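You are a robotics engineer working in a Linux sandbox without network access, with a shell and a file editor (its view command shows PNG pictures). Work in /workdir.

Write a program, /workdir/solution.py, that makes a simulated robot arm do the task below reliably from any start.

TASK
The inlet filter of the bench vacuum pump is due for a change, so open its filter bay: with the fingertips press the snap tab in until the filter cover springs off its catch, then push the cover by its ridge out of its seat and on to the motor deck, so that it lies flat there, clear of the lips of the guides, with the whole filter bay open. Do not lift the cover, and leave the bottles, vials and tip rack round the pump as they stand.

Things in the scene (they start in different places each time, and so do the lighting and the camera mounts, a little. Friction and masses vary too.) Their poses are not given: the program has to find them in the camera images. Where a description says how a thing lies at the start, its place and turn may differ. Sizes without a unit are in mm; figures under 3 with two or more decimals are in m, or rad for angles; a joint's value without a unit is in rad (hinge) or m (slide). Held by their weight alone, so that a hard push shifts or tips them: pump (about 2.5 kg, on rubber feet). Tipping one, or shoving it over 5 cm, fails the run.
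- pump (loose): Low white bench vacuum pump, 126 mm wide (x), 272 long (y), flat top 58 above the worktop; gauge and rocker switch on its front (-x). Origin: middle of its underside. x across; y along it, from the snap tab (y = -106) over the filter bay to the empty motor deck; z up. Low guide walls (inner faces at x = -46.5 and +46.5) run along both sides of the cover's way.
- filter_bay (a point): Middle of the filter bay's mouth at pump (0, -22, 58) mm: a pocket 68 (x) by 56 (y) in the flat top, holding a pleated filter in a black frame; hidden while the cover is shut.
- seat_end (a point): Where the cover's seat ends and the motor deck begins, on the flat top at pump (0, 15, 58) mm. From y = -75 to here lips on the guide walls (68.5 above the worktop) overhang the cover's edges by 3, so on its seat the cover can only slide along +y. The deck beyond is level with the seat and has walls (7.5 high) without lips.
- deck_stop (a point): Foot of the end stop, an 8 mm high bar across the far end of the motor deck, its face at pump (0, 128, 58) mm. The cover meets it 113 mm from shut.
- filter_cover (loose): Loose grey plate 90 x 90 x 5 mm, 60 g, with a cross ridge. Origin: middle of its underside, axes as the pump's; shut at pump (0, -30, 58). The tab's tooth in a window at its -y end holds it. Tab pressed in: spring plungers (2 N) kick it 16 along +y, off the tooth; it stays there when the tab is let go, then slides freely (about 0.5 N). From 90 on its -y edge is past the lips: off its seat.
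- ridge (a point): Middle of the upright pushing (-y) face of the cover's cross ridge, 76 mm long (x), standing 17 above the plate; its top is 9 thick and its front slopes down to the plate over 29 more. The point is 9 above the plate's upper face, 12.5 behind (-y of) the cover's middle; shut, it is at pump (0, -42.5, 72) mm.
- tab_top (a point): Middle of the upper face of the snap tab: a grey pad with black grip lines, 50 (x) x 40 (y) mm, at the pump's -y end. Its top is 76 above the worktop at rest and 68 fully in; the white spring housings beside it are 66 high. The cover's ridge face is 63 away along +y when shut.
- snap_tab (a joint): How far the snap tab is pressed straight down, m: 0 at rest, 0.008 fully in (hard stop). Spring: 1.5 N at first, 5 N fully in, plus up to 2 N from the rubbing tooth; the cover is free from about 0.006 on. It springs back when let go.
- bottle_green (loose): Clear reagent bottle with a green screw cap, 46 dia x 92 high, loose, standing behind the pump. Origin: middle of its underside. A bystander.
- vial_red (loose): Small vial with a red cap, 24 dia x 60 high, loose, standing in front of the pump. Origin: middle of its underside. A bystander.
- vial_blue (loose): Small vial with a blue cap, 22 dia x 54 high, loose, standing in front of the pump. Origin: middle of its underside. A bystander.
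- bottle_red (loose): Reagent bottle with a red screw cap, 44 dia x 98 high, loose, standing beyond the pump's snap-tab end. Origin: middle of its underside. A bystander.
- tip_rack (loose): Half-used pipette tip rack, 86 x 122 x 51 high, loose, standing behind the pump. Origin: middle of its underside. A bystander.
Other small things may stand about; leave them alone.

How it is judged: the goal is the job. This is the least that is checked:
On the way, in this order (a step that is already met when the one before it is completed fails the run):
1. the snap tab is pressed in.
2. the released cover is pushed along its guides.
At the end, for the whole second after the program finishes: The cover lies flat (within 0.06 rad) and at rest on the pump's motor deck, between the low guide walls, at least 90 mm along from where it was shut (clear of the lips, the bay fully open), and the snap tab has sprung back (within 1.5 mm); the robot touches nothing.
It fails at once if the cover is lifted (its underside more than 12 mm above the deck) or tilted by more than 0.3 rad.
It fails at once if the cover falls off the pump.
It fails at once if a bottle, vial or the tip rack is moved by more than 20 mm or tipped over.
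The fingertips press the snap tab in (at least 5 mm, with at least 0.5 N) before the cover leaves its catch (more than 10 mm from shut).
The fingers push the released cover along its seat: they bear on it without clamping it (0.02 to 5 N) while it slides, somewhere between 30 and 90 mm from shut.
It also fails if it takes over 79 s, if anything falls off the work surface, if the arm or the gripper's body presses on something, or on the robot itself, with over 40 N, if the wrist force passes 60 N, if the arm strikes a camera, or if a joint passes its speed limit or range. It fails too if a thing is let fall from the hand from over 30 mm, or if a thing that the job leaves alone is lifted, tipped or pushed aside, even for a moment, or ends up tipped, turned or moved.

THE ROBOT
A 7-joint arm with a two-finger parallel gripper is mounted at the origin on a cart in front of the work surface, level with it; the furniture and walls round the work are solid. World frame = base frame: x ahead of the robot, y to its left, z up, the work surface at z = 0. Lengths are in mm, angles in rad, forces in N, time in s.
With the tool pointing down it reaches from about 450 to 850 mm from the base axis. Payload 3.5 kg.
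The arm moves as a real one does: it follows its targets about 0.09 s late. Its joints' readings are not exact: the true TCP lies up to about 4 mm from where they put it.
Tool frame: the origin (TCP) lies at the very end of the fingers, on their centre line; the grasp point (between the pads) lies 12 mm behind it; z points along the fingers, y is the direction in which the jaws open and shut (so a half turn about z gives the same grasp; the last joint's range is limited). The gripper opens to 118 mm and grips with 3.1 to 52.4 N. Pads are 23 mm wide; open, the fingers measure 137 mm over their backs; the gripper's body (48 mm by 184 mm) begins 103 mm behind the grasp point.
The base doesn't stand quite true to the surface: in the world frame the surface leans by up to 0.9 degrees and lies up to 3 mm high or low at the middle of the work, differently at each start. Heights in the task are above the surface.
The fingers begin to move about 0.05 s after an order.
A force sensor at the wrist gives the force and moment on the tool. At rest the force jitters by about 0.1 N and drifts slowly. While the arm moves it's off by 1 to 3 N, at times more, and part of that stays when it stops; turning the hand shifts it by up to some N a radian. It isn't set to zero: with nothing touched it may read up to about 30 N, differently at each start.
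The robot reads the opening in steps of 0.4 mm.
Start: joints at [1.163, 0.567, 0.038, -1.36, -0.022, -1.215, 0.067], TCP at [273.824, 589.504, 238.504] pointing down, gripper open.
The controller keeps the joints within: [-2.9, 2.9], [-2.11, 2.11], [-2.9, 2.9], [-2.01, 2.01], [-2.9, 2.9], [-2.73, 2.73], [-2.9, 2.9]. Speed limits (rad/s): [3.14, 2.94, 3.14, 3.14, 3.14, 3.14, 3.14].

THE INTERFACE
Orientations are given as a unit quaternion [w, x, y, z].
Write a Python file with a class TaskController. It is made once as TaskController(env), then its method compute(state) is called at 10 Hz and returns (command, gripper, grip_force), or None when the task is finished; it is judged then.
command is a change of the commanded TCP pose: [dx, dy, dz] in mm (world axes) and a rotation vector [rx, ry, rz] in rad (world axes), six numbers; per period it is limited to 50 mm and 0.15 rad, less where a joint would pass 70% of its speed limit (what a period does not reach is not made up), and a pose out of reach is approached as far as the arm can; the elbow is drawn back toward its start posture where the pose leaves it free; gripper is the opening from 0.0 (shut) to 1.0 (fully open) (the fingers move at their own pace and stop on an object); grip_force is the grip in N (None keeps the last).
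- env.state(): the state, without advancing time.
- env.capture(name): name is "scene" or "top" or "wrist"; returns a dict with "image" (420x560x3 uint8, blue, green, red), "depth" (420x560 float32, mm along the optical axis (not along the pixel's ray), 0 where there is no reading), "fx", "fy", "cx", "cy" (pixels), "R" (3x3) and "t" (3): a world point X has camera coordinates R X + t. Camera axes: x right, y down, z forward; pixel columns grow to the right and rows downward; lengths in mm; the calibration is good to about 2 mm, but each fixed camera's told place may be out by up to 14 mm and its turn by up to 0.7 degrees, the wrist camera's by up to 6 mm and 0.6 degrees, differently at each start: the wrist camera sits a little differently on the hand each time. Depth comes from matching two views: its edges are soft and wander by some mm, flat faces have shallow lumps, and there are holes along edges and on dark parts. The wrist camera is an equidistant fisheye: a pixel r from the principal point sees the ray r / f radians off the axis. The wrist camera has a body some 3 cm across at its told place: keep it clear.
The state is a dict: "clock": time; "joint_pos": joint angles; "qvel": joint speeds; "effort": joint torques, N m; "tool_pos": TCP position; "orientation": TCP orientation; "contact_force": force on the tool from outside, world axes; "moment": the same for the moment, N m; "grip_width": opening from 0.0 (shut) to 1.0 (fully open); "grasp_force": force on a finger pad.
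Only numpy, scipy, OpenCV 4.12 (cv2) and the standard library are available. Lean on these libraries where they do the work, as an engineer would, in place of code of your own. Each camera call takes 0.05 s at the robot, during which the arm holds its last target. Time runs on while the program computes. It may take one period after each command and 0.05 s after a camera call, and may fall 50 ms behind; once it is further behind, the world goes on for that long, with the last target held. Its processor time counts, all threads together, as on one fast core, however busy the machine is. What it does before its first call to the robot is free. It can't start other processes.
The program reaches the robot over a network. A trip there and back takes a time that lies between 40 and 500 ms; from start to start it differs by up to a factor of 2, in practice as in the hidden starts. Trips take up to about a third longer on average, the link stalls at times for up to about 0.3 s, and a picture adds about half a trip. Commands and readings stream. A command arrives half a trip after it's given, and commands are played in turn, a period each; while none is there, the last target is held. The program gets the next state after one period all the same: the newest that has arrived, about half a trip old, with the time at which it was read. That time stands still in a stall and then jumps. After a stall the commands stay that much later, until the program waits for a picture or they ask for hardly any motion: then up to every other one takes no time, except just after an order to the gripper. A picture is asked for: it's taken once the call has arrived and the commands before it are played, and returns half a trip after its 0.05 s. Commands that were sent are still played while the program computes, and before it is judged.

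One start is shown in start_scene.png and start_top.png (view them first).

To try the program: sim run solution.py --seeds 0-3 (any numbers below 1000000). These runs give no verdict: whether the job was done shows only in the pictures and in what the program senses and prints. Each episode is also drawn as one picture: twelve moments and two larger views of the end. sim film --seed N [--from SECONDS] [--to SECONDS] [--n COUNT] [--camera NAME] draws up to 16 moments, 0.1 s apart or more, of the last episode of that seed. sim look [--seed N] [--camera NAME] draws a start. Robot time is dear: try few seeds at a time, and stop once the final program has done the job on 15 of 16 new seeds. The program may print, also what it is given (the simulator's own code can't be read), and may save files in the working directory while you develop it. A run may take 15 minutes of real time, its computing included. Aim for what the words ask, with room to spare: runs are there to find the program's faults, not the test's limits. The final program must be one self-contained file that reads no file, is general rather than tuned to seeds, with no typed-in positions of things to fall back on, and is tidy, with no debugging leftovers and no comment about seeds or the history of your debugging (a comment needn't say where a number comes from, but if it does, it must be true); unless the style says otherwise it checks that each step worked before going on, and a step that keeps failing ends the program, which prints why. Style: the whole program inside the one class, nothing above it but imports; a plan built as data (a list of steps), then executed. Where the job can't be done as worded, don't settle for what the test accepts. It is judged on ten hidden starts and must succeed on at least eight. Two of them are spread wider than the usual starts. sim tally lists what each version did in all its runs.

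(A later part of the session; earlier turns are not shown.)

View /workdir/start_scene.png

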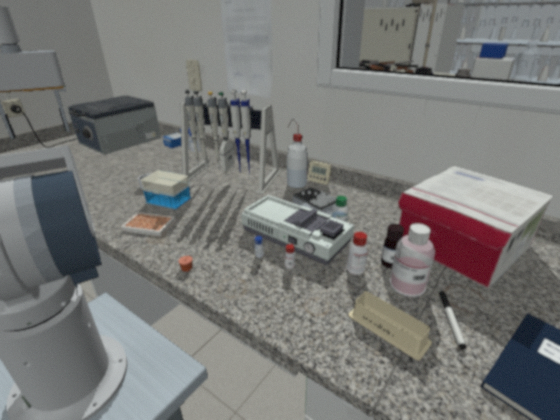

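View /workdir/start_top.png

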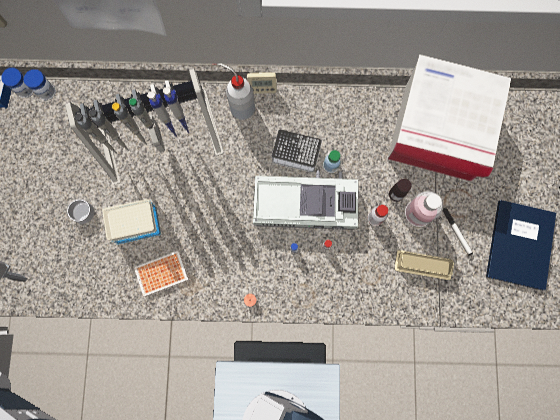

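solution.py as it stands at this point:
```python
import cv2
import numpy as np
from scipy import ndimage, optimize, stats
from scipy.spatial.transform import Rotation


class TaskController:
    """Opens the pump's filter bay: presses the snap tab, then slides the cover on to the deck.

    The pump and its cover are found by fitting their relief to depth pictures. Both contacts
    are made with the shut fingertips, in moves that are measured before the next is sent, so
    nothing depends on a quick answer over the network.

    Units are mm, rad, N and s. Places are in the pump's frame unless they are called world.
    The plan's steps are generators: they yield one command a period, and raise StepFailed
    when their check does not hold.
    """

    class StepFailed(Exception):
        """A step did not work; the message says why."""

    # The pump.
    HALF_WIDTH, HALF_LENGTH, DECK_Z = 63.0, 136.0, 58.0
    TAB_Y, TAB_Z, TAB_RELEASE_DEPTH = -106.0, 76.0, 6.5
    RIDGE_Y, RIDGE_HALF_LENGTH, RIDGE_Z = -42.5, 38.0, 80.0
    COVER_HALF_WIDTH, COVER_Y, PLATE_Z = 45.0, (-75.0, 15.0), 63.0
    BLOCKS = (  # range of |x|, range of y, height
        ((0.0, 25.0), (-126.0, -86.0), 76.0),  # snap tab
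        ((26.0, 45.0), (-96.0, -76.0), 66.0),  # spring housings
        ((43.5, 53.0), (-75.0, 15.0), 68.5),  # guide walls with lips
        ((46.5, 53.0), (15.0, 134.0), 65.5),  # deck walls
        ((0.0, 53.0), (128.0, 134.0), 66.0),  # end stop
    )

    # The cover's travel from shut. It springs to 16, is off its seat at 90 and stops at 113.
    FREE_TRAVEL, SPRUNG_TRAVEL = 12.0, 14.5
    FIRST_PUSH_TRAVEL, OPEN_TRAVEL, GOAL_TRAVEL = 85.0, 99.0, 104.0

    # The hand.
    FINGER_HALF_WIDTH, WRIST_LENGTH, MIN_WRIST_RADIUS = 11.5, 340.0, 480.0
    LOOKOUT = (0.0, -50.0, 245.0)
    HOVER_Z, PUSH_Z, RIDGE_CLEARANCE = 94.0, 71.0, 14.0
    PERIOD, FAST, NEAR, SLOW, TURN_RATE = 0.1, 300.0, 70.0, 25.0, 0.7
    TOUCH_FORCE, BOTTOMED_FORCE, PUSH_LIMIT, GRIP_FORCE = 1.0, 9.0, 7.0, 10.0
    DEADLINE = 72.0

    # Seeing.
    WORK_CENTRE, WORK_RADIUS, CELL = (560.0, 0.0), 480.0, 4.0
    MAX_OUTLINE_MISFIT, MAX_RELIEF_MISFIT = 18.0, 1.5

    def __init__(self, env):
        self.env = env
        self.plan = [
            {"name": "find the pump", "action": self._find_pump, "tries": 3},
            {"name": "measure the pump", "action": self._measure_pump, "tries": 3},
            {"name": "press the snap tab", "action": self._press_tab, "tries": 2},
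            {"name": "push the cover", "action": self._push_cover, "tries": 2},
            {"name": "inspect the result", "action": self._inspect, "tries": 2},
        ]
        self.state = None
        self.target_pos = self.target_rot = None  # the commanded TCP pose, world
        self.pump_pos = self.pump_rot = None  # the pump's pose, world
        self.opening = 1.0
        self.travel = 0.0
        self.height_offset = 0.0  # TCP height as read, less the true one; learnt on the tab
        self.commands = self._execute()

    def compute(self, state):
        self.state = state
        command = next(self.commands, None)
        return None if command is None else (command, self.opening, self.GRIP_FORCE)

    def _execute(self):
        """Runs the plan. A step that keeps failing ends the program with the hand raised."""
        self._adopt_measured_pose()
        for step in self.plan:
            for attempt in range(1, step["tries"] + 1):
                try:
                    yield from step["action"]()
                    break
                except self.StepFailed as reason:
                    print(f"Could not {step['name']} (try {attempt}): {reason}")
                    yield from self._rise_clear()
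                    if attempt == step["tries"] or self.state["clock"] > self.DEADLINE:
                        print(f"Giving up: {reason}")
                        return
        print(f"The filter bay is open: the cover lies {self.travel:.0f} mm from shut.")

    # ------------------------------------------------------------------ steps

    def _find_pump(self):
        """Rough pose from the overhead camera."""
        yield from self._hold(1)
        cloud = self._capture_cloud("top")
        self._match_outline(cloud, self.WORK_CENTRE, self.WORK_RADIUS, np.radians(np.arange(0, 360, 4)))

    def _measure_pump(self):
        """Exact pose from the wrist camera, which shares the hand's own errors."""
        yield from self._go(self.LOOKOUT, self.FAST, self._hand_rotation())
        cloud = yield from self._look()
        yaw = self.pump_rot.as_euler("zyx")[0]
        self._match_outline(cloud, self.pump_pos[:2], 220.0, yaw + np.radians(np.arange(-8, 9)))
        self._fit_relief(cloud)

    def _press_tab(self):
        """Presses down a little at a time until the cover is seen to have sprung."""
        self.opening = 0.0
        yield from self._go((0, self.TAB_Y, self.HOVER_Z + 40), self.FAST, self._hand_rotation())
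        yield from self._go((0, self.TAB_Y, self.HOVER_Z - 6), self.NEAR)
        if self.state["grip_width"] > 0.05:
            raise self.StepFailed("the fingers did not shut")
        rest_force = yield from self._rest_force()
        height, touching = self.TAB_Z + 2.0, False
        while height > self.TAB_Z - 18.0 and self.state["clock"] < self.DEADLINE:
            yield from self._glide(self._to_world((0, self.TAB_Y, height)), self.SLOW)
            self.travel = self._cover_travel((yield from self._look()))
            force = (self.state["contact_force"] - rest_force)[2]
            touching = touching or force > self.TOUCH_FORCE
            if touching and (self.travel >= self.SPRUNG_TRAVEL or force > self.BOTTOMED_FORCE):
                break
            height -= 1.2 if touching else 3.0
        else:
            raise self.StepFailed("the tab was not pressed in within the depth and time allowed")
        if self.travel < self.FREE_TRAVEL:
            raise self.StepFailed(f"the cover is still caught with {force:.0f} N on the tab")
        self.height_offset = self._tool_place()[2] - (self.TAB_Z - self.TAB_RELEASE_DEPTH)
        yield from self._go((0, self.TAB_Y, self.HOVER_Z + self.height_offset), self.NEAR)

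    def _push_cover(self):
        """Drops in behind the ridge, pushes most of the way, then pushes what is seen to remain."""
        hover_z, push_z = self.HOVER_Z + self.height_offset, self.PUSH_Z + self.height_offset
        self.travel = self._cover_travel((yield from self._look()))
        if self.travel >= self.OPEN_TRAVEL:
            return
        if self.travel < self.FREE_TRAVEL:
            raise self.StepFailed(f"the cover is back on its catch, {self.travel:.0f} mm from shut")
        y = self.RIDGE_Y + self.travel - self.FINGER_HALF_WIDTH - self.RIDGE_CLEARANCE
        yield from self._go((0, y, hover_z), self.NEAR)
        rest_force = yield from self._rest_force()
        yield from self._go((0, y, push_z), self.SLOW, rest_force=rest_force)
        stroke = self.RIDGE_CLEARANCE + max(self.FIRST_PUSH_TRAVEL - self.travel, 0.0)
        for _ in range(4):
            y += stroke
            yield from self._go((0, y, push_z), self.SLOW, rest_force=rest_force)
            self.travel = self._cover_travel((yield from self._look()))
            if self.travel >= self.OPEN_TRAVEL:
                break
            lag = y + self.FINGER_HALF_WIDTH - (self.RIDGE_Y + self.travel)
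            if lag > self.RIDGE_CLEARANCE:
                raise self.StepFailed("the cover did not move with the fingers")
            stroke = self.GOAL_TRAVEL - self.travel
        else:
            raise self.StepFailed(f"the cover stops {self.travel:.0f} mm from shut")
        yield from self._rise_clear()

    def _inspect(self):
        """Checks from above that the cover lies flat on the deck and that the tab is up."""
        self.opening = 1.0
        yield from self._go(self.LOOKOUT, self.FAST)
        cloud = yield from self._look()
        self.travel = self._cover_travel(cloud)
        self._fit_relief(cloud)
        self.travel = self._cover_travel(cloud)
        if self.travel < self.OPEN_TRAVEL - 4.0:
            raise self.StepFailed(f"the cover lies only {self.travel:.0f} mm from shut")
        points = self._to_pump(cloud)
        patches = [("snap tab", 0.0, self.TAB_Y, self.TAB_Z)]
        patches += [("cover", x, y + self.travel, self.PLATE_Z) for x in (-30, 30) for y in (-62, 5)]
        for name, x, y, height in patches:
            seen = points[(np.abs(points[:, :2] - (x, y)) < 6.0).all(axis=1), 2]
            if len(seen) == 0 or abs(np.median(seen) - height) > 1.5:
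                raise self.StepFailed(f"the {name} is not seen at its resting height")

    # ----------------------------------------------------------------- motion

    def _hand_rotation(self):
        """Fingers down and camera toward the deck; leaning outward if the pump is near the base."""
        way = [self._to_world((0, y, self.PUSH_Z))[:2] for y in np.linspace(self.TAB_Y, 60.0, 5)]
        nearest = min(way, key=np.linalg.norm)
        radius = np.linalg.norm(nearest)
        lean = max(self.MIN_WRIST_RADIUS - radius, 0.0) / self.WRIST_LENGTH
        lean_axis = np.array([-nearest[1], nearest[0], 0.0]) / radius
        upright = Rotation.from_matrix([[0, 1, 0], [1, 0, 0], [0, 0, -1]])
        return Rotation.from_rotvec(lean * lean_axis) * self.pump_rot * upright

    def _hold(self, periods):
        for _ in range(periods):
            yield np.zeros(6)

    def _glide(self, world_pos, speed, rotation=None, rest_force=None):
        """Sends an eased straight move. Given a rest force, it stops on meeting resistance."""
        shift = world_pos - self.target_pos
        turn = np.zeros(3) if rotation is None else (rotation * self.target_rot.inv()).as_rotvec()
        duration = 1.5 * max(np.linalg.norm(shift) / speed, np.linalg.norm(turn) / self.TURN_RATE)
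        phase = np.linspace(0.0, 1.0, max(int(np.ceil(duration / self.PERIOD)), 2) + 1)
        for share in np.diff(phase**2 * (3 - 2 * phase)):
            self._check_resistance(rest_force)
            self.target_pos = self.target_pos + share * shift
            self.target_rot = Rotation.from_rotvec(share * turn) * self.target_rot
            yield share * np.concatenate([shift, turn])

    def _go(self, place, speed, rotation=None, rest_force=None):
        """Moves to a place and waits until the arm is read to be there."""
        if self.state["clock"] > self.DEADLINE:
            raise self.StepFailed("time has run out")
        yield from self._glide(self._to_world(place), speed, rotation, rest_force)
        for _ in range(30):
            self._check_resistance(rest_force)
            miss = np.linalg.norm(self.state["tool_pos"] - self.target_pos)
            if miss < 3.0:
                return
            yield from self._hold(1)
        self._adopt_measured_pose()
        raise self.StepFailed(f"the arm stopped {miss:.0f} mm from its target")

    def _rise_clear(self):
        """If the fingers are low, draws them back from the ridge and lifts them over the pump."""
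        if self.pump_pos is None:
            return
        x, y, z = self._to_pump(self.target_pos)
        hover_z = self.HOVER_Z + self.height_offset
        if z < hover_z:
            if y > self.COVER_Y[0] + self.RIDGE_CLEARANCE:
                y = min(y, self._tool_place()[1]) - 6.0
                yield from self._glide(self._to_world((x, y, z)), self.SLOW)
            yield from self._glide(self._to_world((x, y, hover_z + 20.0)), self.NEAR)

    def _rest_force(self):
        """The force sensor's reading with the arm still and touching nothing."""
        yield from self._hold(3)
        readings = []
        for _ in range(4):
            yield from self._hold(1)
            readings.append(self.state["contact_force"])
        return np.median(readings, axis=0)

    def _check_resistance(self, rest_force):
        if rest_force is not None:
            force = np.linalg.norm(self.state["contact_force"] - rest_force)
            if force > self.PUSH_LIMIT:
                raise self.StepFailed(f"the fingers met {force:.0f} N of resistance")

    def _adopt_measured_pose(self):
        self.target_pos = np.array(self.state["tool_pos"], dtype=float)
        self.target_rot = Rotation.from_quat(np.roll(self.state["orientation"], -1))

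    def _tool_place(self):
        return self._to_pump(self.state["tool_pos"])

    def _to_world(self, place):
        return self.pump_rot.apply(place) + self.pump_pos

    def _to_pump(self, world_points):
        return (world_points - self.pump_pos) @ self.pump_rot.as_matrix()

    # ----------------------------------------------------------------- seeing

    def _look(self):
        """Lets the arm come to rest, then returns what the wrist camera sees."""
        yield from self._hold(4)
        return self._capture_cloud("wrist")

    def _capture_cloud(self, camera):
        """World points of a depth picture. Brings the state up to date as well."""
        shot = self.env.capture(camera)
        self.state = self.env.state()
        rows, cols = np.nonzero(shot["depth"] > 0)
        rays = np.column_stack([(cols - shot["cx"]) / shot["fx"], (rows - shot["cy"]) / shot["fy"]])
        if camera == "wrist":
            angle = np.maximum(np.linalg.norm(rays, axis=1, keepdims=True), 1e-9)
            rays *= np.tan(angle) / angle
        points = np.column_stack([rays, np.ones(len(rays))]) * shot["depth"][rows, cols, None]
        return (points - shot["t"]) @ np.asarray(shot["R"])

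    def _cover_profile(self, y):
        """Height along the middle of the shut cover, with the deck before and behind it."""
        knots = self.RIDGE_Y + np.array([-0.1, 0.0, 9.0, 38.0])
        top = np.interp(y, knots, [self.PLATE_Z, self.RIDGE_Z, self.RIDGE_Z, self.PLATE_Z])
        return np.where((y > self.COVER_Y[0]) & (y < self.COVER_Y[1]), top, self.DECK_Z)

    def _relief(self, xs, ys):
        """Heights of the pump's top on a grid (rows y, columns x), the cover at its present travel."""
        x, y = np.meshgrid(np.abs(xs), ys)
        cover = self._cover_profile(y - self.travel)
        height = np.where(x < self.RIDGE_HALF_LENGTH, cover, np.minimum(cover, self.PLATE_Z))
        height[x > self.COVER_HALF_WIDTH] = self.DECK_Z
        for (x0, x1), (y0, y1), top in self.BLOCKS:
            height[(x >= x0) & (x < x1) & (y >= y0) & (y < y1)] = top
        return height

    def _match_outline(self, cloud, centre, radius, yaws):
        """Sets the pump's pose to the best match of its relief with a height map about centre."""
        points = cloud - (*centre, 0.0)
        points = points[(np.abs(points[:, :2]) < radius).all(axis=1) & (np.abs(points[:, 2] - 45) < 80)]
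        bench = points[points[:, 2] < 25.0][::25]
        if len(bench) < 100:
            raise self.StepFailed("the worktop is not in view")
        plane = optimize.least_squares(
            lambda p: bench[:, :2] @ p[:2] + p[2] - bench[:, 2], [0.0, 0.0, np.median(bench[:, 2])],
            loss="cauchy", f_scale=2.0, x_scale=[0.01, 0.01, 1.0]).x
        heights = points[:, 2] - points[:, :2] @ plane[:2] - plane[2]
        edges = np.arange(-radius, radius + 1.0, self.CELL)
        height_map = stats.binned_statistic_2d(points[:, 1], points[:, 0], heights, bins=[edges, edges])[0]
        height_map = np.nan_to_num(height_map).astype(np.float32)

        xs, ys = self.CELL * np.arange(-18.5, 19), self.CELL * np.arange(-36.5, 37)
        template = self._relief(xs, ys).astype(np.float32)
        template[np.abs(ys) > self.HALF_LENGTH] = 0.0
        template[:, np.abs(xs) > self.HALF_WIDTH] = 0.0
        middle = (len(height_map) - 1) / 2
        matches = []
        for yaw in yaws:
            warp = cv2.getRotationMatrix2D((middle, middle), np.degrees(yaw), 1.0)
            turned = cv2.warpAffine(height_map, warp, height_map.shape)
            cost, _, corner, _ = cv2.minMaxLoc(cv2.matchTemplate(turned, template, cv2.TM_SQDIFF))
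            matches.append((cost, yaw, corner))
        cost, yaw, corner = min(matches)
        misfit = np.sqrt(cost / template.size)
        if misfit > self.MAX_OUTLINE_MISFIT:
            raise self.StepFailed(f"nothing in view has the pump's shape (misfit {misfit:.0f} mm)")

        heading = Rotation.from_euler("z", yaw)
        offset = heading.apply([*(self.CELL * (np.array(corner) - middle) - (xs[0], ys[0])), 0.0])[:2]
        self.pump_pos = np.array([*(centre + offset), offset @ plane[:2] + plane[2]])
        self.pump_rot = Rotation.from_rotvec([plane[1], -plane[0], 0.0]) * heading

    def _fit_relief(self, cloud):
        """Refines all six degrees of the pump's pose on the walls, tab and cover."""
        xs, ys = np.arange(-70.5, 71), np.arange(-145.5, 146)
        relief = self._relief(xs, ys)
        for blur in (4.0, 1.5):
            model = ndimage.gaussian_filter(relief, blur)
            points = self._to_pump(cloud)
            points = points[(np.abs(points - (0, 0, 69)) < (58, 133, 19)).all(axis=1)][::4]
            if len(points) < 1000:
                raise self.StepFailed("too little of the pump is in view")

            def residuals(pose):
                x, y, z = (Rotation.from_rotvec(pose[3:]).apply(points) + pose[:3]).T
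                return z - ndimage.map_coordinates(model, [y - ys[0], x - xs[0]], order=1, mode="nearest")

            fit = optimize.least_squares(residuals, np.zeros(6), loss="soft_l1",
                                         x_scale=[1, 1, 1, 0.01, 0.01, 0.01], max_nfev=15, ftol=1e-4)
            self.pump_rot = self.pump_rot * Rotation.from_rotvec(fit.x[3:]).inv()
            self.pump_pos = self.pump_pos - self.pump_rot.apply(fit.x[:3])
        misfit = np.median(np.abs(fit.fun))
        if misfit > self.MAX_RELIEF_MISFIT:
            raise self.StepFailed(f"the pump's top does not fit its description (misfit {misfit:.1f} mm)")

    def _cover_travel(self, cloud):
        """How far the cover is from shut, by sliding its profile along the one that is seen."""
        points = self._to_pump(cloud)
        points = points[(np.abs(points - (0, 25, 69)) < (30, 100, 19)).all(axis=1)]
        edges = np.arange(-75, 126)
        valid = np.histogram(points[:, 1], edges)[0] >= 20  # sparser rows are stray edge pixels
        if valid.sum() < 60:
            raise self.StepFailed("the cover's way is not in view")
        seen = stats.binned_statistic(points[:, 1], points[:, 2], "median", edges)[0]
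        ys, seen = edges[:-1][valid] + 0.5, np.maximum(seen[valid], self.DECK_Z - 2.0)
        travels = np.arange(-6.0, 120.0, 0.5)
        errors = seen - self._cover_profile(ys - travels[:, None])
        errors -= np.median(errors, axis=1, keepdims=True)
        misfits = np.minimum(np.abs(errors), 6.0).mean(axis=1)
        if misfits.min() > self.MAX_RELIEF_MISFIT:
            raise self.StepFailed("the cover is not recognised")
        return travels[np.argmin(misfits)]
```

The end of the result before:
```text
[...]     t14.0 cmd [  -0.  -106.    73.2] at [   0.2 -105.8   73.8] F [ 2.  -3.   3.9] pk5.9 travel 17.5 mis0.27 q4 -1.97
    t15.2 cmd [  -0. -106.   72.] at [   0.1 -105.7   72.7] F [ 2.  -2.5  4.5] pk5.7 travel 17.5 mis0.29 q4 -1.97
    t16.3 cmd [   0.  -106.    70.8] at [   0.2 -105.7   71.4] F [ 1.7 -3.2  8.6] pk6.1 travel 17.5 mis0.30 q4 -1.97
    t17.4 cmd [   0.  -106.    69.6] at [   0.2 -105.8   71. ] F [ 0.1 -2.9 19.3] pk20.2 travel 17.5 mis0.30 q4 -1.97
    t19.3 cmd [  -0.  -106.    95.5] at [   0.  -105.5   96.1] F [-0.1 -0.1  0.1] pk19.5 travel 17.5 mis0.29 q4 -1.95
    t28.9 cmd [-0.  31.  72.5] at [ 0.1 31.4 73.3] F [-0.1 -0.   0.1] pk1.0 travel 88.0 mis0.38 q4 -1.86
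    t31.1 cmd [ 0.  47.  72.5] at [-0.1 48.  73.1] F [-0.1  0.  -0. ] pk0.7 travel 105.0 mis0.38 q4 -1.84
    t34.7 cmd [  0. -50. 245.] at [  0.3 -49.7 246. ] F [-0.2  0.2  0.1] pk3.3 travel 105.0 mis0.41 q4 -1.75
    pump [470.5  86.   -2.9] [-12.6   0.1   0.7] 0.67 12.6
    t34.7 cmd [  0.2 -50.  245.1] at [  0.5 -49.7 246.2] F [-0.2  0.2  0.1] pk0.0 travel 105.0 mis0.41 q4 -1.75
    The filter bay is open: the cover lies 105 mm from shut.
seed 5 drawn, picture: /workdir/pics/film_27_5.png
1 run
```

```bash
cd /workdir; python3 - <<'E'
s=open('solution.py').read()
def rep(a,b):
    global s
    assert s.count(a)==1,a
    s=s.replace(a,b)
rep('''            {"name": "press the snap tab",''','''            {"name": "bring the fingers over the tab", "action": self._approach_tab, "tries": 2},
            {"name": "press the snap tab",''')
rep('''    def _press_tab(self):
        """Presses down a little at a time until the cover is seen to have sprung."""
        self.opening = 0.0
        yield from self._go((0, self.TAB_Y, self.HOVER_Z + 40), self.FAST, self._hand_rotation())
        yield from self._go((0, self.TAB_Y, self.HOVER_Z - 6), self.NEAR)
        if self.state["grip_width"] > 0.05:
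            raise self.StepFailed("the fingers did not shut")
        rest_force''','''    def _approach_tab(self):
        """Shuts the fingers, comes down over the tab and zeroes the cover's travel from there."""
        self.opening = 0.0
        yield from self._go((0, self.TAB_Y, self.HOVER_Z + 40), self.FAST, self._hand_rotation())
        yield from self._go((0, self.TAB_Y, self.HOVER_Z), self.NEAR)
        offset = self._cover_travel((yield from self._look()))
        if self.state["grip_width"] > 0.05:
            raise self.StepFailed("the fingers did not shut")
        if abs(offset) > self.MAX_VIEW_OFFSET:
            raise self.StepFailed(f"the shut cover is seen {offset:.0f} mm from where it should be")
        self.pump_pos = self._to_world((0.0, offset, 0.0))

    def _press_tab(self):
        """Presses down a little at a time until the cover is seen to have sprung."""
        yield from self._go((0, self.TAB_Y, self.HOVER_Z - 4), self.NEAR)
        rest_force''')
rep("MAX_OUTLINE_MISFIT, MAX_RELIEF_MISFIT = 18.0, 1.5","MAX_OUTLINE_MISFIT, MAX_RELIEF_MISFIT, MAX_VIEW_OFFSET = 18.0, 1.5, 8.0")
rep('''    The pump and its cover are found by fitting their relief to depth pictures. Both contacts
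    are made with the shut fingertips, in moves that are measured before the next is sent, so
    nothing depends on a quick answer over the network.
''','''    The pump and its cover are found by fitting their relief to depth pictures. Both contacts
    are made with the shut fingertips. Each contact move is bounded and is measured before the
    next is sent, which makes the network's delay harmless.
''')
open('solution.py','w').write(s)
E
sim run solution.py --seeds 100-107
```

```text
seed 100: ran (39.31 s, 0.3 s of it while the program computed)
  peaks (forces smoothed over 0.04 s; joint_speed as a share of its limit): {'wrist_N': 5.66, 'joint_speed': 0.19}
  printed:
    The filter bay is open: the cover lies 104 mm from shut.
seed 101: ran (44.93 s, 0.33 s of it while the program computed)
  peaks (forces smoothed over 0.04 s; joint_speed as a share of its limit): {'wrist_N': 6.19, 'joint_speed': 0.26}
  printed:
    The filter bay is open: the cover lies 104 mm from shut.
seed 102: ran (32.65 s, 0.28 s of it while the program computed)
  peaks (forces smoothed over 0.04 s; joint_speed as a share of its limit): {'wrist_N': 5.71, 'joint_speed': 0.26}
  printed:
    The filter bay is open: the cover lies 104 mm from shut.
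seed 103: ran (44.01 s, 0.33 s of it while the program computed)
  peaks (forces smoothed over 0.04 s; joint_speed as a share of its limit): {'wrist_N': 4.56, 'joint_speed': 0.32}
  printed:
    The filter bay is open: the cover lies 104 mm from shut.
seed 104: ran (43.65 s, 0.35 s of it while the program computed)
  peaks (forces smoothed over 0.04 s; joint_speed as a share of its limit): {'wrist_N': 5.59, 'joint_speed': 0.22}
  printed:
    The filter bay is open: the cover lies 105 mm from shut.
seed 105: ran (41.21 s, 0.32 s of it while the program computed)
  peaks (forces smoothed over 0.04 s; joint_speed as a share of its limit): {'wrist_N': 5.42, 'joint_speed': 0.25}
  printed:
    The filter bay is open: the cover lies 106 mm from shut.
seed 106: ran (47.03 s, 0.33 s of it while the program computed)
  peaks (forces smoothed over 0.04 s; joint_speed as a share of its limit): {'wrist_N': 5.4, 'joint_speed': 0.22}
  printed:
    The filter bay is open: the cover lies 104 mm from shut.
seed 107: ran (37.43 s, 0.3 s of it while the program computed)
  peaks (forces smoothed over 0.04 s; joint_speed as a share of its limit): {'wrist_N': 4.16, 'joint_speed': 0.29}
  printed:
    The filter bay is open: the cover lies 105 mm from shut.
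seed 100 drawn, picture: /workdir/pics/film_35_100.png
seed 101 drawn, picture: /workdir/pics/film_35_101.png
seed 102 drawn, picture: /workdir/pics/film_35_102.png
seed 103 drawn, picture: /workdir/pics/film_35_103.png
seed 104 drawn, picture: /workdir/pics/film_35_104.png
seed 105 drawn, picture: /workdir/pics/film_35_105.png
seed 106 drawn, picture: /workdir/pics/film_35_106.png
seed 107 drawn, picture: /workdir/pics/film_35_107.png
8 run
```

```bash
cd /workdir; sim run solution.py --seeds 108-115 | grep -v drawn; python3 - <<'E'
import cv2,glob,numpy as np
ims=[cv2.imread(glob.glob('pics/film_*_%d.png'%s)[0]) for s in range(100,116)]
t=[cv2.resize(i[745:1025,150:450],None,fx=1.4,fy=1.4,interpolation=cv2.INTER_CUBIC) for i in ims]
cv2.imwrite('pics/a.png',np.vstack([np.hstack(t[i:i+4]) for i in range(0,16,4)]))
t=[cv2.resize(np.hstack([i[80:190,90:250],i[530:640,990:1150]]),None,fx=1.5,fy=1.5,interpolation=cv2.INTER_CUBIC) for i in ims]
cv2.imwrite('pics/b.png',np.vstack([np.hstack(t[i:i+4]) for i in range(0,16,4)]))
E
sim tally
```

View /workdir/pics/a.png

View /workdir/pics/b.png

```bash
cd /workdir; sed -n 1,185p solution.py
```

```text
seed 108: ran (40.25 s, 0.39 s of it while the program computed)
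  peaks (forces smoothed over 0.04 s; joint_speed as a share of its limit): {'wrist_N': 5.02, 'joint_speed': 0.26}
  printed:
    The filter bay is open: the cover lies 104 mm from shut.
seed 109: ran (45.21 s, 0.31 s of it while the program computed)
  peaks (forces smoothed over 0.04 s; joint_speed as a share of its limit): {'wrist_N': 5.97, 'joint_speed': 0.25}
  printed:
    The filter bay is open: the cover lies 105 mm from shut.
seed 110: ran (38.73 s, 0.34 s of it while the program computed)
  peaks (forces smoothed over 0.04 s; joint_speed as a share of its limit): {'wrist_N': 6.15, 'joint_speed': 0.29}
  printed:
    The filter bay is open: the cover lies 104 mm from shut.
seed 111: ran (42.98 s, 0.33 s of it while the program computed)
  peaks (forces smoothed over 0.04 s; joint_speed as a share of its limit): {'wrist_N': 5.03, 'joint_speed': 0.29}
  printed:
    The filter bay is open: the cover lies 105 mm from shut.
seed 112: ran (38.75 s, 0.3 s of it while the program computed)
  peaks (forces smoothed over 0.04 s; joint_speed as a share of its limit): {'wrist_N': 5.56, 'joint_speed': 0.2}
  printed:
    The filter bay is open: the cover lies 106 mm from shut.
seed 113: ran (36.85 s, 0.28 s of it while the program computed)
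  peaks (forces smoothed over 0.04 s; joint_speed as a share of its limit): {'wrist_N': 5.88, 'joint_speed': 0.25}
  printed:
    The filter bay is open: the cover lies 105 mm from shut.
seed 114: ran (38.96 s, 0.28 s of it while the program computed)
  peaks (forces smoothed over 0.04 s; joint_speed as a share of its limit): {'wrist_N': 5.26, 'joint_speed': 0.29}
  printed:
    The filter bay is open: the cover lies 104 mm from shut.
seed 115: ran (34.9 s, 0.28 s of it while the program computed)
  peaks (forces smoothed over 0.04 s; joint_speed as a share of its limit): {'wrist_N': 5.13, 'joint_speed': 0.3}
  printed:
    The filter bay is open: the cover lies 105 mm from shut.
8 run
version 1, dev/probe.py: 16 runs, on seeds 0-15; peak wrist force 0 N, highest fall 0 mm, largest shift of a thing to be left alone 0 mm
version 2, dev/probe2.py: 2 runs, on seeds 0-1; peak wrist force 2 N, highest fall 0 mm, largest shift of a thing to be left alone 0 mm
version 3, dev/trace.py: 4 runs, on seeds 0-3; peak wrist force 6 N, highest fall 0 mm, largest shift of a thing to be left alone 0 mm
version 4, dev/dump.py: 1 runs, on seeds 14; peak wrist force 5 N, highest fall 0 mm, largest shift of a thing to be left alone 0 mm
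version 5, dev/trace.py: 3 runs, on seeds 12-13,15; peak wrist force 6 N, highest fall 0 mm, largest shift of a thing to be left alone 0 mm
version 6, dev/hard.py: 1 runs, on seeds 5; peak wrist force 19 N, highest fall 0 mm, largest shift of a thing to be left alone 0 mm
version 7, solution.py as it stands: 16 runs, on seeds 100-115; peak wrist force 6 N, highest fall 0 mm, largest shift of a thing to be left alone 0 mm
```

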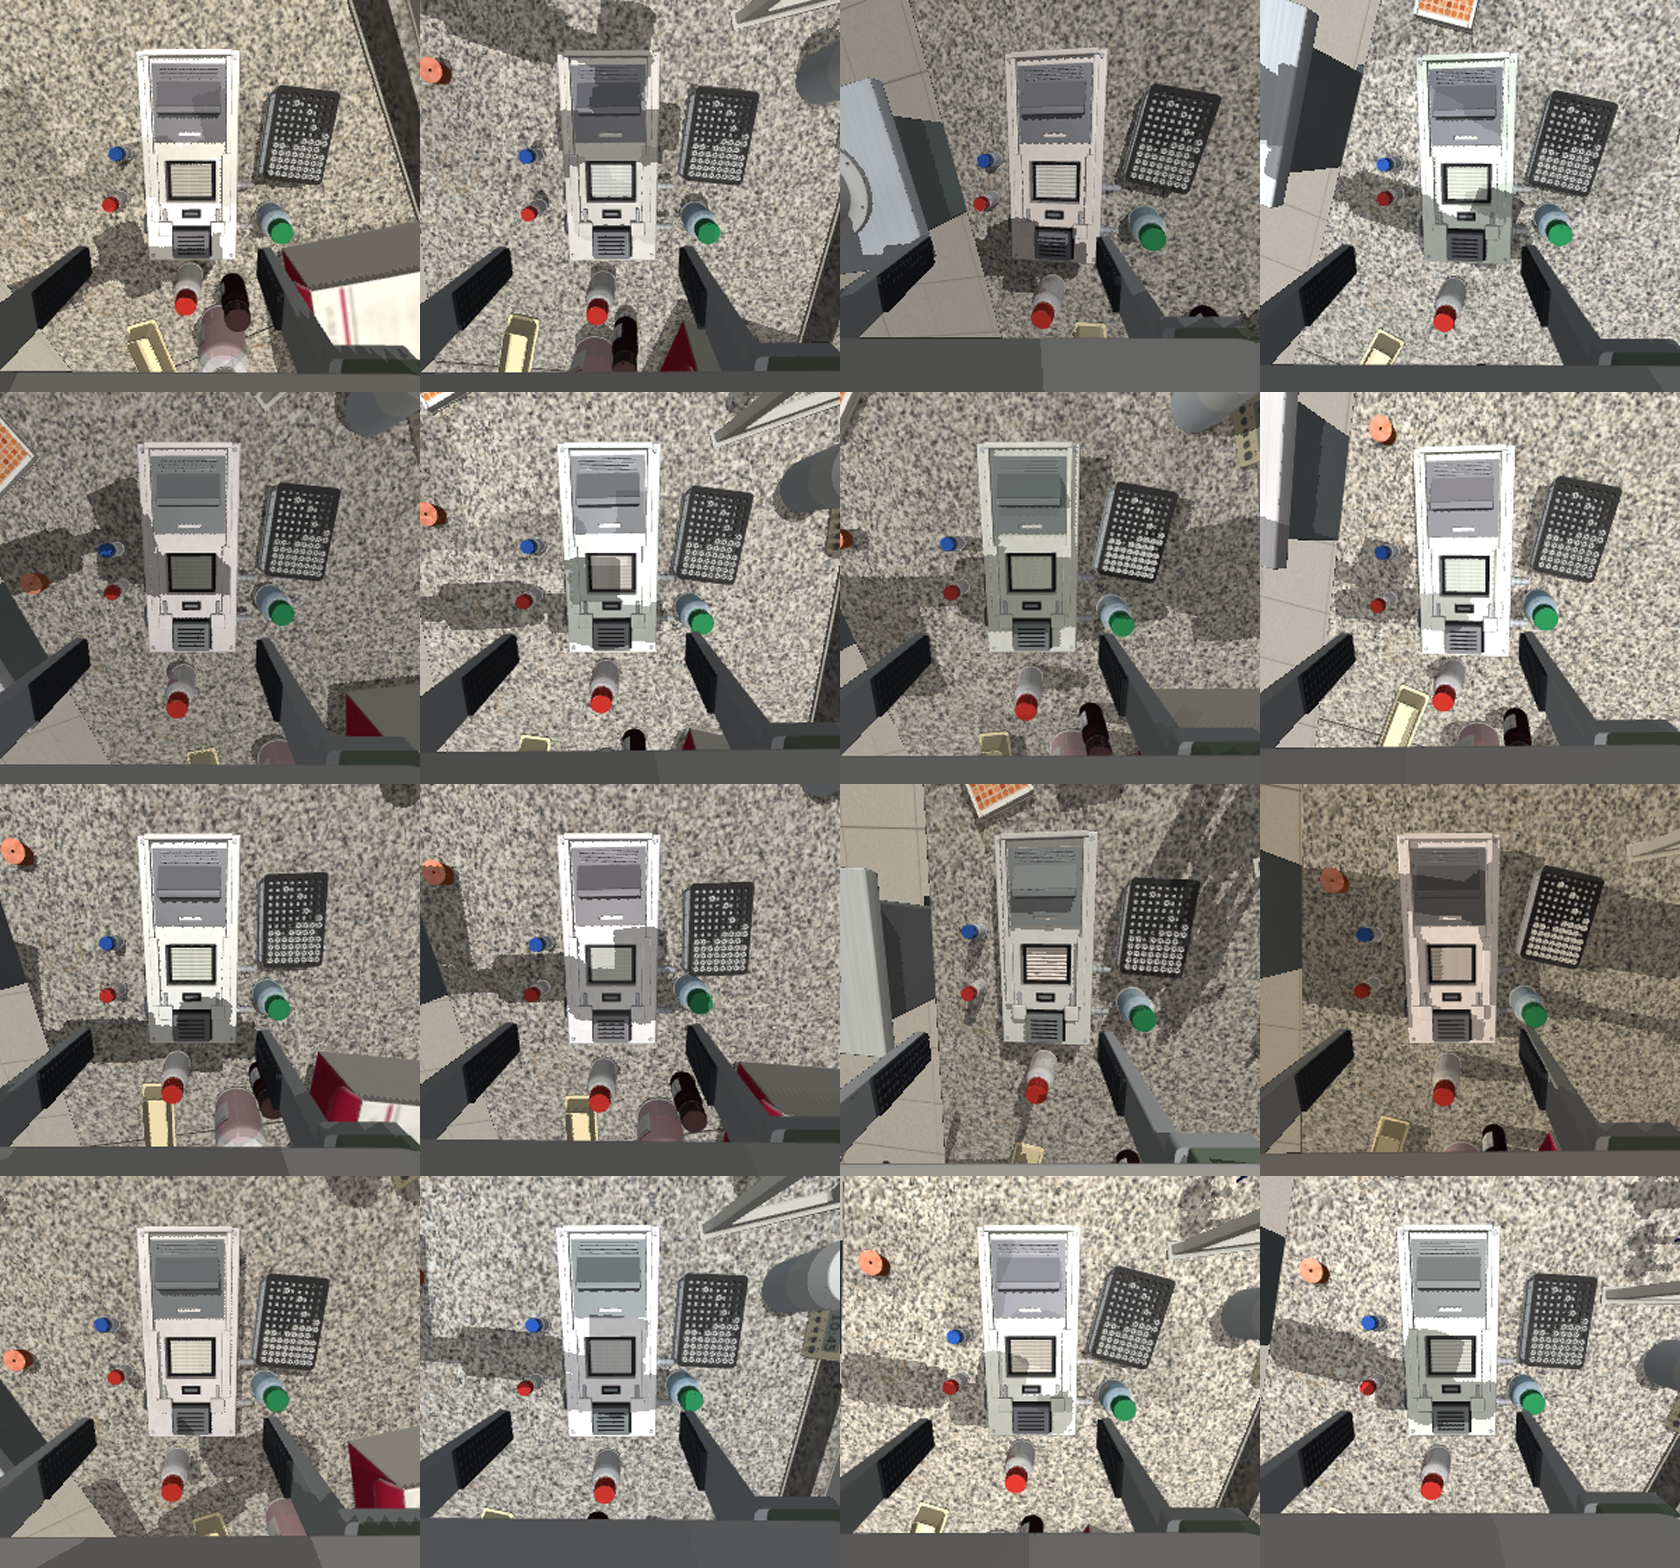

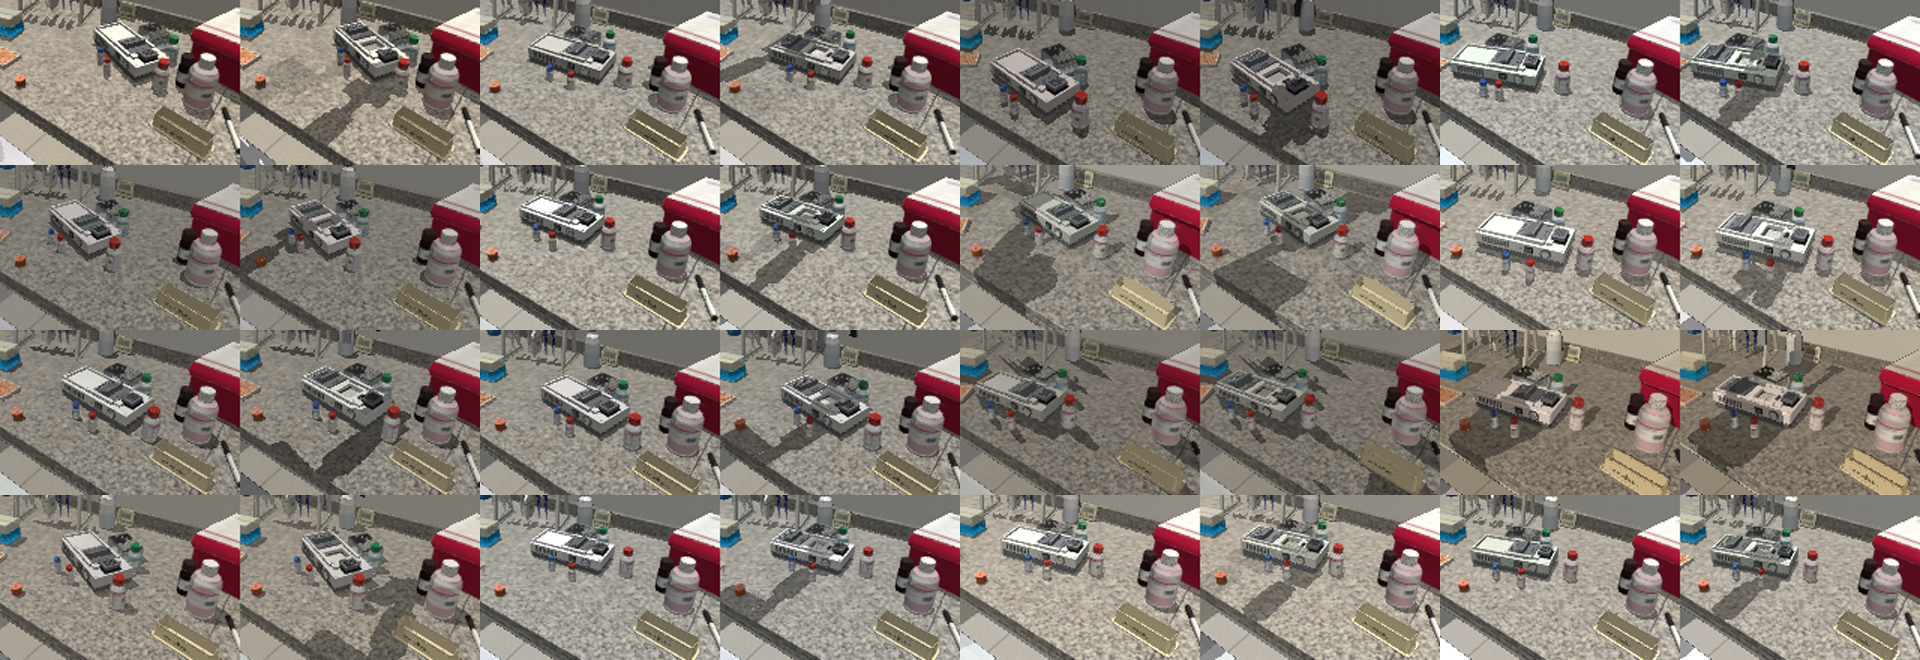

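```text
import cv2
import numpy as np
from scipy import ndimage, optimize, stats
from scipy.spatial.transform import Rotation


class TaskController:
    """Opens the pump's filter bay: presses the snap tab, then slides the cover on to the deck.

    The pump and its cover are found by fitting their relief to depth pictures. Both contacts
    are made with the shut fingertips. Each contact move is bounded and is measured before the
    next is sent, which makes the network's delay harmless.

    Units are mm, rad, N and s. Places are in the pump's frame unless they are called world.
    The plan's steps are generators: they yield one command a period, and raise StepFailed
    when their check does not hold.
    """

    class StepFailed(Exception):
        """A step did not work; the message says why."""

    # The pump.
    HALF_WIDTH, HALF_LENGTH, DECK_Z = 63.0, 136.0, 58.0
    TAB_Y, TAB_Z, TAB_RELEASE_DEPTH = -106.0, 76.0, 6.5
    RIDGE_Y, RIDGE_HALF_LENGTH, RIDGE_Z = -42.5, 38.0, 80.0
    COVER_HALF_WIDTH, COVER_Y, PLATE_Z = 45.0, (-75.0, 15.0), 63.0
    BLOCKS = (  # range of |x|, range of y, height
        ((0.0, 25.0), (-126.0, -86.0), 76.0),  # snap tab
        ((26.0, 45.0), (-96.0, -76.0), 66.0),  # spring housings
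        ((43.5, 53.0), (-75.0, 15.0), 68.5),  # guide walls with lips
        ((46.5, 53.0), (15.0, 134.0), 65.5),  # deck walls
        ((0.0, 53.0), (128.0, 134.0), 66.0),  # end stop
    )

    # The cover's travel from shut. It springs to 16, is off its seat at 90 and stops at 113.
    FREE_TRAVEL, SPRUNG_TRAVEL = 12.0, 14.5
    FIRST_PUSH_TRAVEL, OPEN_TRAVEL, GOAL_TRAVEL = 85.0, 99.0, 104.0

    # The hand.
    FINGER_HALF_WIDTH, WRIST_LENGTH, MIN_WRIST_RADIUS = 11.5, 340.0, 480.0
    LOOKOUT = (0.0, -50.0, 245.0)
    HOVER_Z, PUSH_Z, RIDGE_CLEARANCE = 94.0, 71.0, 14.0
    PERIOD, FAST, NEAR, SLOW, TURN_RATE = 0.1, 300.0, 70.0, 25.0, 0.7
    TOUCH_FORCE, BOTTOMED_FORCE, PUSH_LIMIT, GRIP_FORCE = 1.0, 9.0, 7.0, 10.0
    DEADLINE = 72.0

    # Seeing.
    WORK_CENTRE, WORK_RADIUS, CELL = (560.0, 0.0), 480.0, 4.0
    MAX_OUTLINE_MISFIT, MAX_RELIEF_MISFIT, MAX_VIEW_OFFSET = 18.0, 1.5, 8.0

    def __init__(self, env):
        self.env = env
        self.plan = [
            {"name": "find the pump", "action": self._find_pump, "tries": 3},
            {"name": "measure the pump", "action": self._measure_pump, "tries": 3},
            {"name": "bring the fingers over the tab", "action": self._approach_tab, "tries": 2},
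            {"name": "press the snap tab", "action": self._press_tab, "tries": 2},
            {"name": "push the cover", "action": self._push_cover, "tries": 2},
            {"name": "inspect the result", "action": self._inspect, "tries": 2},
        ]
        self.state = None
        self.target_pos = self.target_rot = None  # the commanded TCP pose, world
        self.pump_pos = self.pump_rot = None  # the pump's pose, world
        self.opening = 1.0
        self.travel = 0.0
        self.height_offset = 0.0  # TCP height as read, less the true one; learnt on the tab
        self.commands = self._execute()

    def compute(self, state):
        self.state = state
        command = next(self.commands, None)
        return None if command is None else (command, self.opening, self.GRIP_FORCE)

    def _execute(self):
        """Runs the plan. A step that keeps failing ends the program with the hand raised."""
        self._adopt_measured_pose()
        for step in self.plan:
            for attempt in range(1, step["tries"] + 1):
                try:
                    yield from step["action"]()
                    break
                except self.StepFailed as reason:
                    print(f"Could not {step['name']} (try {attempt}): {reason}")
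                    yield from self._rise_clear()
                    if attempt == step["tries"] or self.state["clock"] > self.DEADLINE:
                        print(f"Giving up: {reason}")
                        return
        print(f"The filter bay is open: the cover lies {self.travel:.0f} mm from shut.")

    # ------------------------------------------------------------------ steps

    def _find_pump(self):
        """Rough pose from the overhead camera."""
        yield from self._hold(1)
        cloud = self._capture_cloud("top")
        self._match_outline(cloud, self.WORK_CENTRE, self.WORK_RADIUS, np.radians(np.arange(0, 360, 4)))

    def _measure_pump(self):
        """Exact pose from the wrist camera, which shares the hand's own errors."""
        yield from self._go(self.LOOKOUT, self.FAST, self._hand_rotation())
        cloud = yield from self._look()
        yaw = self.pump_rot.as_euler("zyx")[0]
        self._match_outline(cloud, self.pump_pos[:2], 220.0, yaw + np.radians(np.arange(-8, 9)))
        self._fit_relief(cloud)

    def _approach_tab(self):
        """Shuts the fingers, comes down over the tab and zeroes the cover's travel from there."""
        self.opening = 0.0
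        yield from self._go((0, self.TAB_Y, self.HOVER_Z + 40), self.FAST, self._hand_rotation())
        yield from self._go((0, self.TAB_Y, self.HOVER_Z), self.NEAR)
        offset = self._cover_travel((yield from self._look()))
        if self.state["grip_width"] > 0.05:
            raise self.StepFailed("the fingers did not shut")
        if abs(offset) > self.MAX_VIEW_OFFSET:
            raise self.StepFailed(f"the shut cover is seen {offset:.0f} mm from where it should be")
        self.pump_pos = self._to_world((0.0, offset, 0.0))

    def _press_tab(self):
        """Presses down a little at a time until the cover is seen to have sprung."""
        yield from self._go((0, self.TAB_Y, self.HOVER_Z - 4), self.NEAR)
        rest_force = yield from self._rest_force()
        height, touching = self.TAB_Z + 2.0, False
        while height > self.TAB_Z - 18.0 and self.state["clock"] < self.DEADLINE:
            yield from self._glide(self._to_world((0, self.TAB_Y, height)), self.SLOW)
            self.travel = self._cover_travel((yield from self._look()))
            force = (self.state["contact_force"] - rest_force)[2]
            touching = touching or force > self.TOUCH_FORCE
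            if touching and (self.travel >= self.SPRUNG_TRAVEL or force > self.BOTTOMED_FORCE):
                break
            height -= 1.2 if touching else 3.0
        else:
            raise self.StepFailed("the tab was not pressed in within the depth and time allowed")
        if self.travel < self.FREE_TRAVEL:
            raise self.StepFailed(f"the cover is still caught with {force:.0f} N on the tab")
        self.height_offset = self._tool_place()[2] - (self.TAB_Z - self.TAB_RELEASE_DEPTH)
        yield from self._go((0, self.TAB_Y, self.HOVER_Z + self.height_offset), self.NEAR)

    def _push_cover(self):
        """Drops in behind the ridge, pushes most of the way, then pushes what is seen to remain."""
        hover_z, push_z = self.HOVER_Z + self.height_offset, self.PUSH_Z + self.height_offset
        self.travel = self._cover_travel((yield from self._look()))
        if self.travel >= self.OPEN_TRAVEL:
            return
        if self.travel < self.FREE_TRAVEL:
            raise self.StepFailed(f"the cover is back on its catch, {self.travel:.0f} mm from shut")
        y = self.RIDGE_Y + self.travel - self.FINGER_HALF_WIDTH - self.RIDGE_CLEARANCE
        yield from self._go((0, y, hover_z), self.NEAR)
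        rest_force = yield from self._rest_force()
        yield from self._go((0, y, push_z), self.SLOW, rest_force=rest_force)
        stroke = self.RIDGE_CLEARANCE + max(self.FIRST_PUSH_TRAVEL - self.travel, 0.0)
        for _ in range(4):
            y += stroke
            yield from self._go((0, y, push_z), self.SLOW, rest_force=rest_force)
            self.travel = self._cover_travel((yield from self._look()))
            if self.travel >= self.OPEN_TRAVEL:
                break
            lag = y + self.FINGER_HALF_WIDTH - (self.RIDGE_Y + self.travel)
            if lag > self.RIDGE_CLEARANCE:
                raise self.StepFailed("the cover did not move with the fingers")
            stroke = self.GOAL_TRAVEL - self.travel
        else:
            raise self.StepFailed(f"the cover stops {self.travel:.0f} mm from shut")
        yield from self._rise_clear()

    def _inspect(self):
        """Checks from above that the cover lies flat on the deck and that the tab is up."""
        self.opening = 1.0
        yield from self._go(self.LOOKOUT, self.FAST)
        cloud = yield from self._look()
        self.travel = self._cover_travel(cloud)
        self._fit_relief(cloud)
        self.travel = self._cover_travel(cloud)
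        if self.travel < self.OPEN_TRAVEL - 4.0:
            raise self.StepFailed(f"the cover lies only {self.travel:.0f} mm from shut")
        points = self._to_pump(cloud)
        patches = [("snap tab", 0.0, self.TAB_Y, self.TAB_Z)]
        patches += [("cover", x, y + self.travel, self.PLATE_Z) for x in (-30, 30) for y in (-62, 5)]
        for name, x, y, height in patches:
            seen = points[(np.abs(points[:, :2] - (x, y)) < 6.0).all(axis=1), 2]
            if len(seen) == 0 or abs(np.median(seen) - height) > 1.5:
                raise self.StepFailed(f"the {name} is not seen at its resting height")

    # ----------------------------------------------------------------- motion

    def _hand_rotation(self):
```

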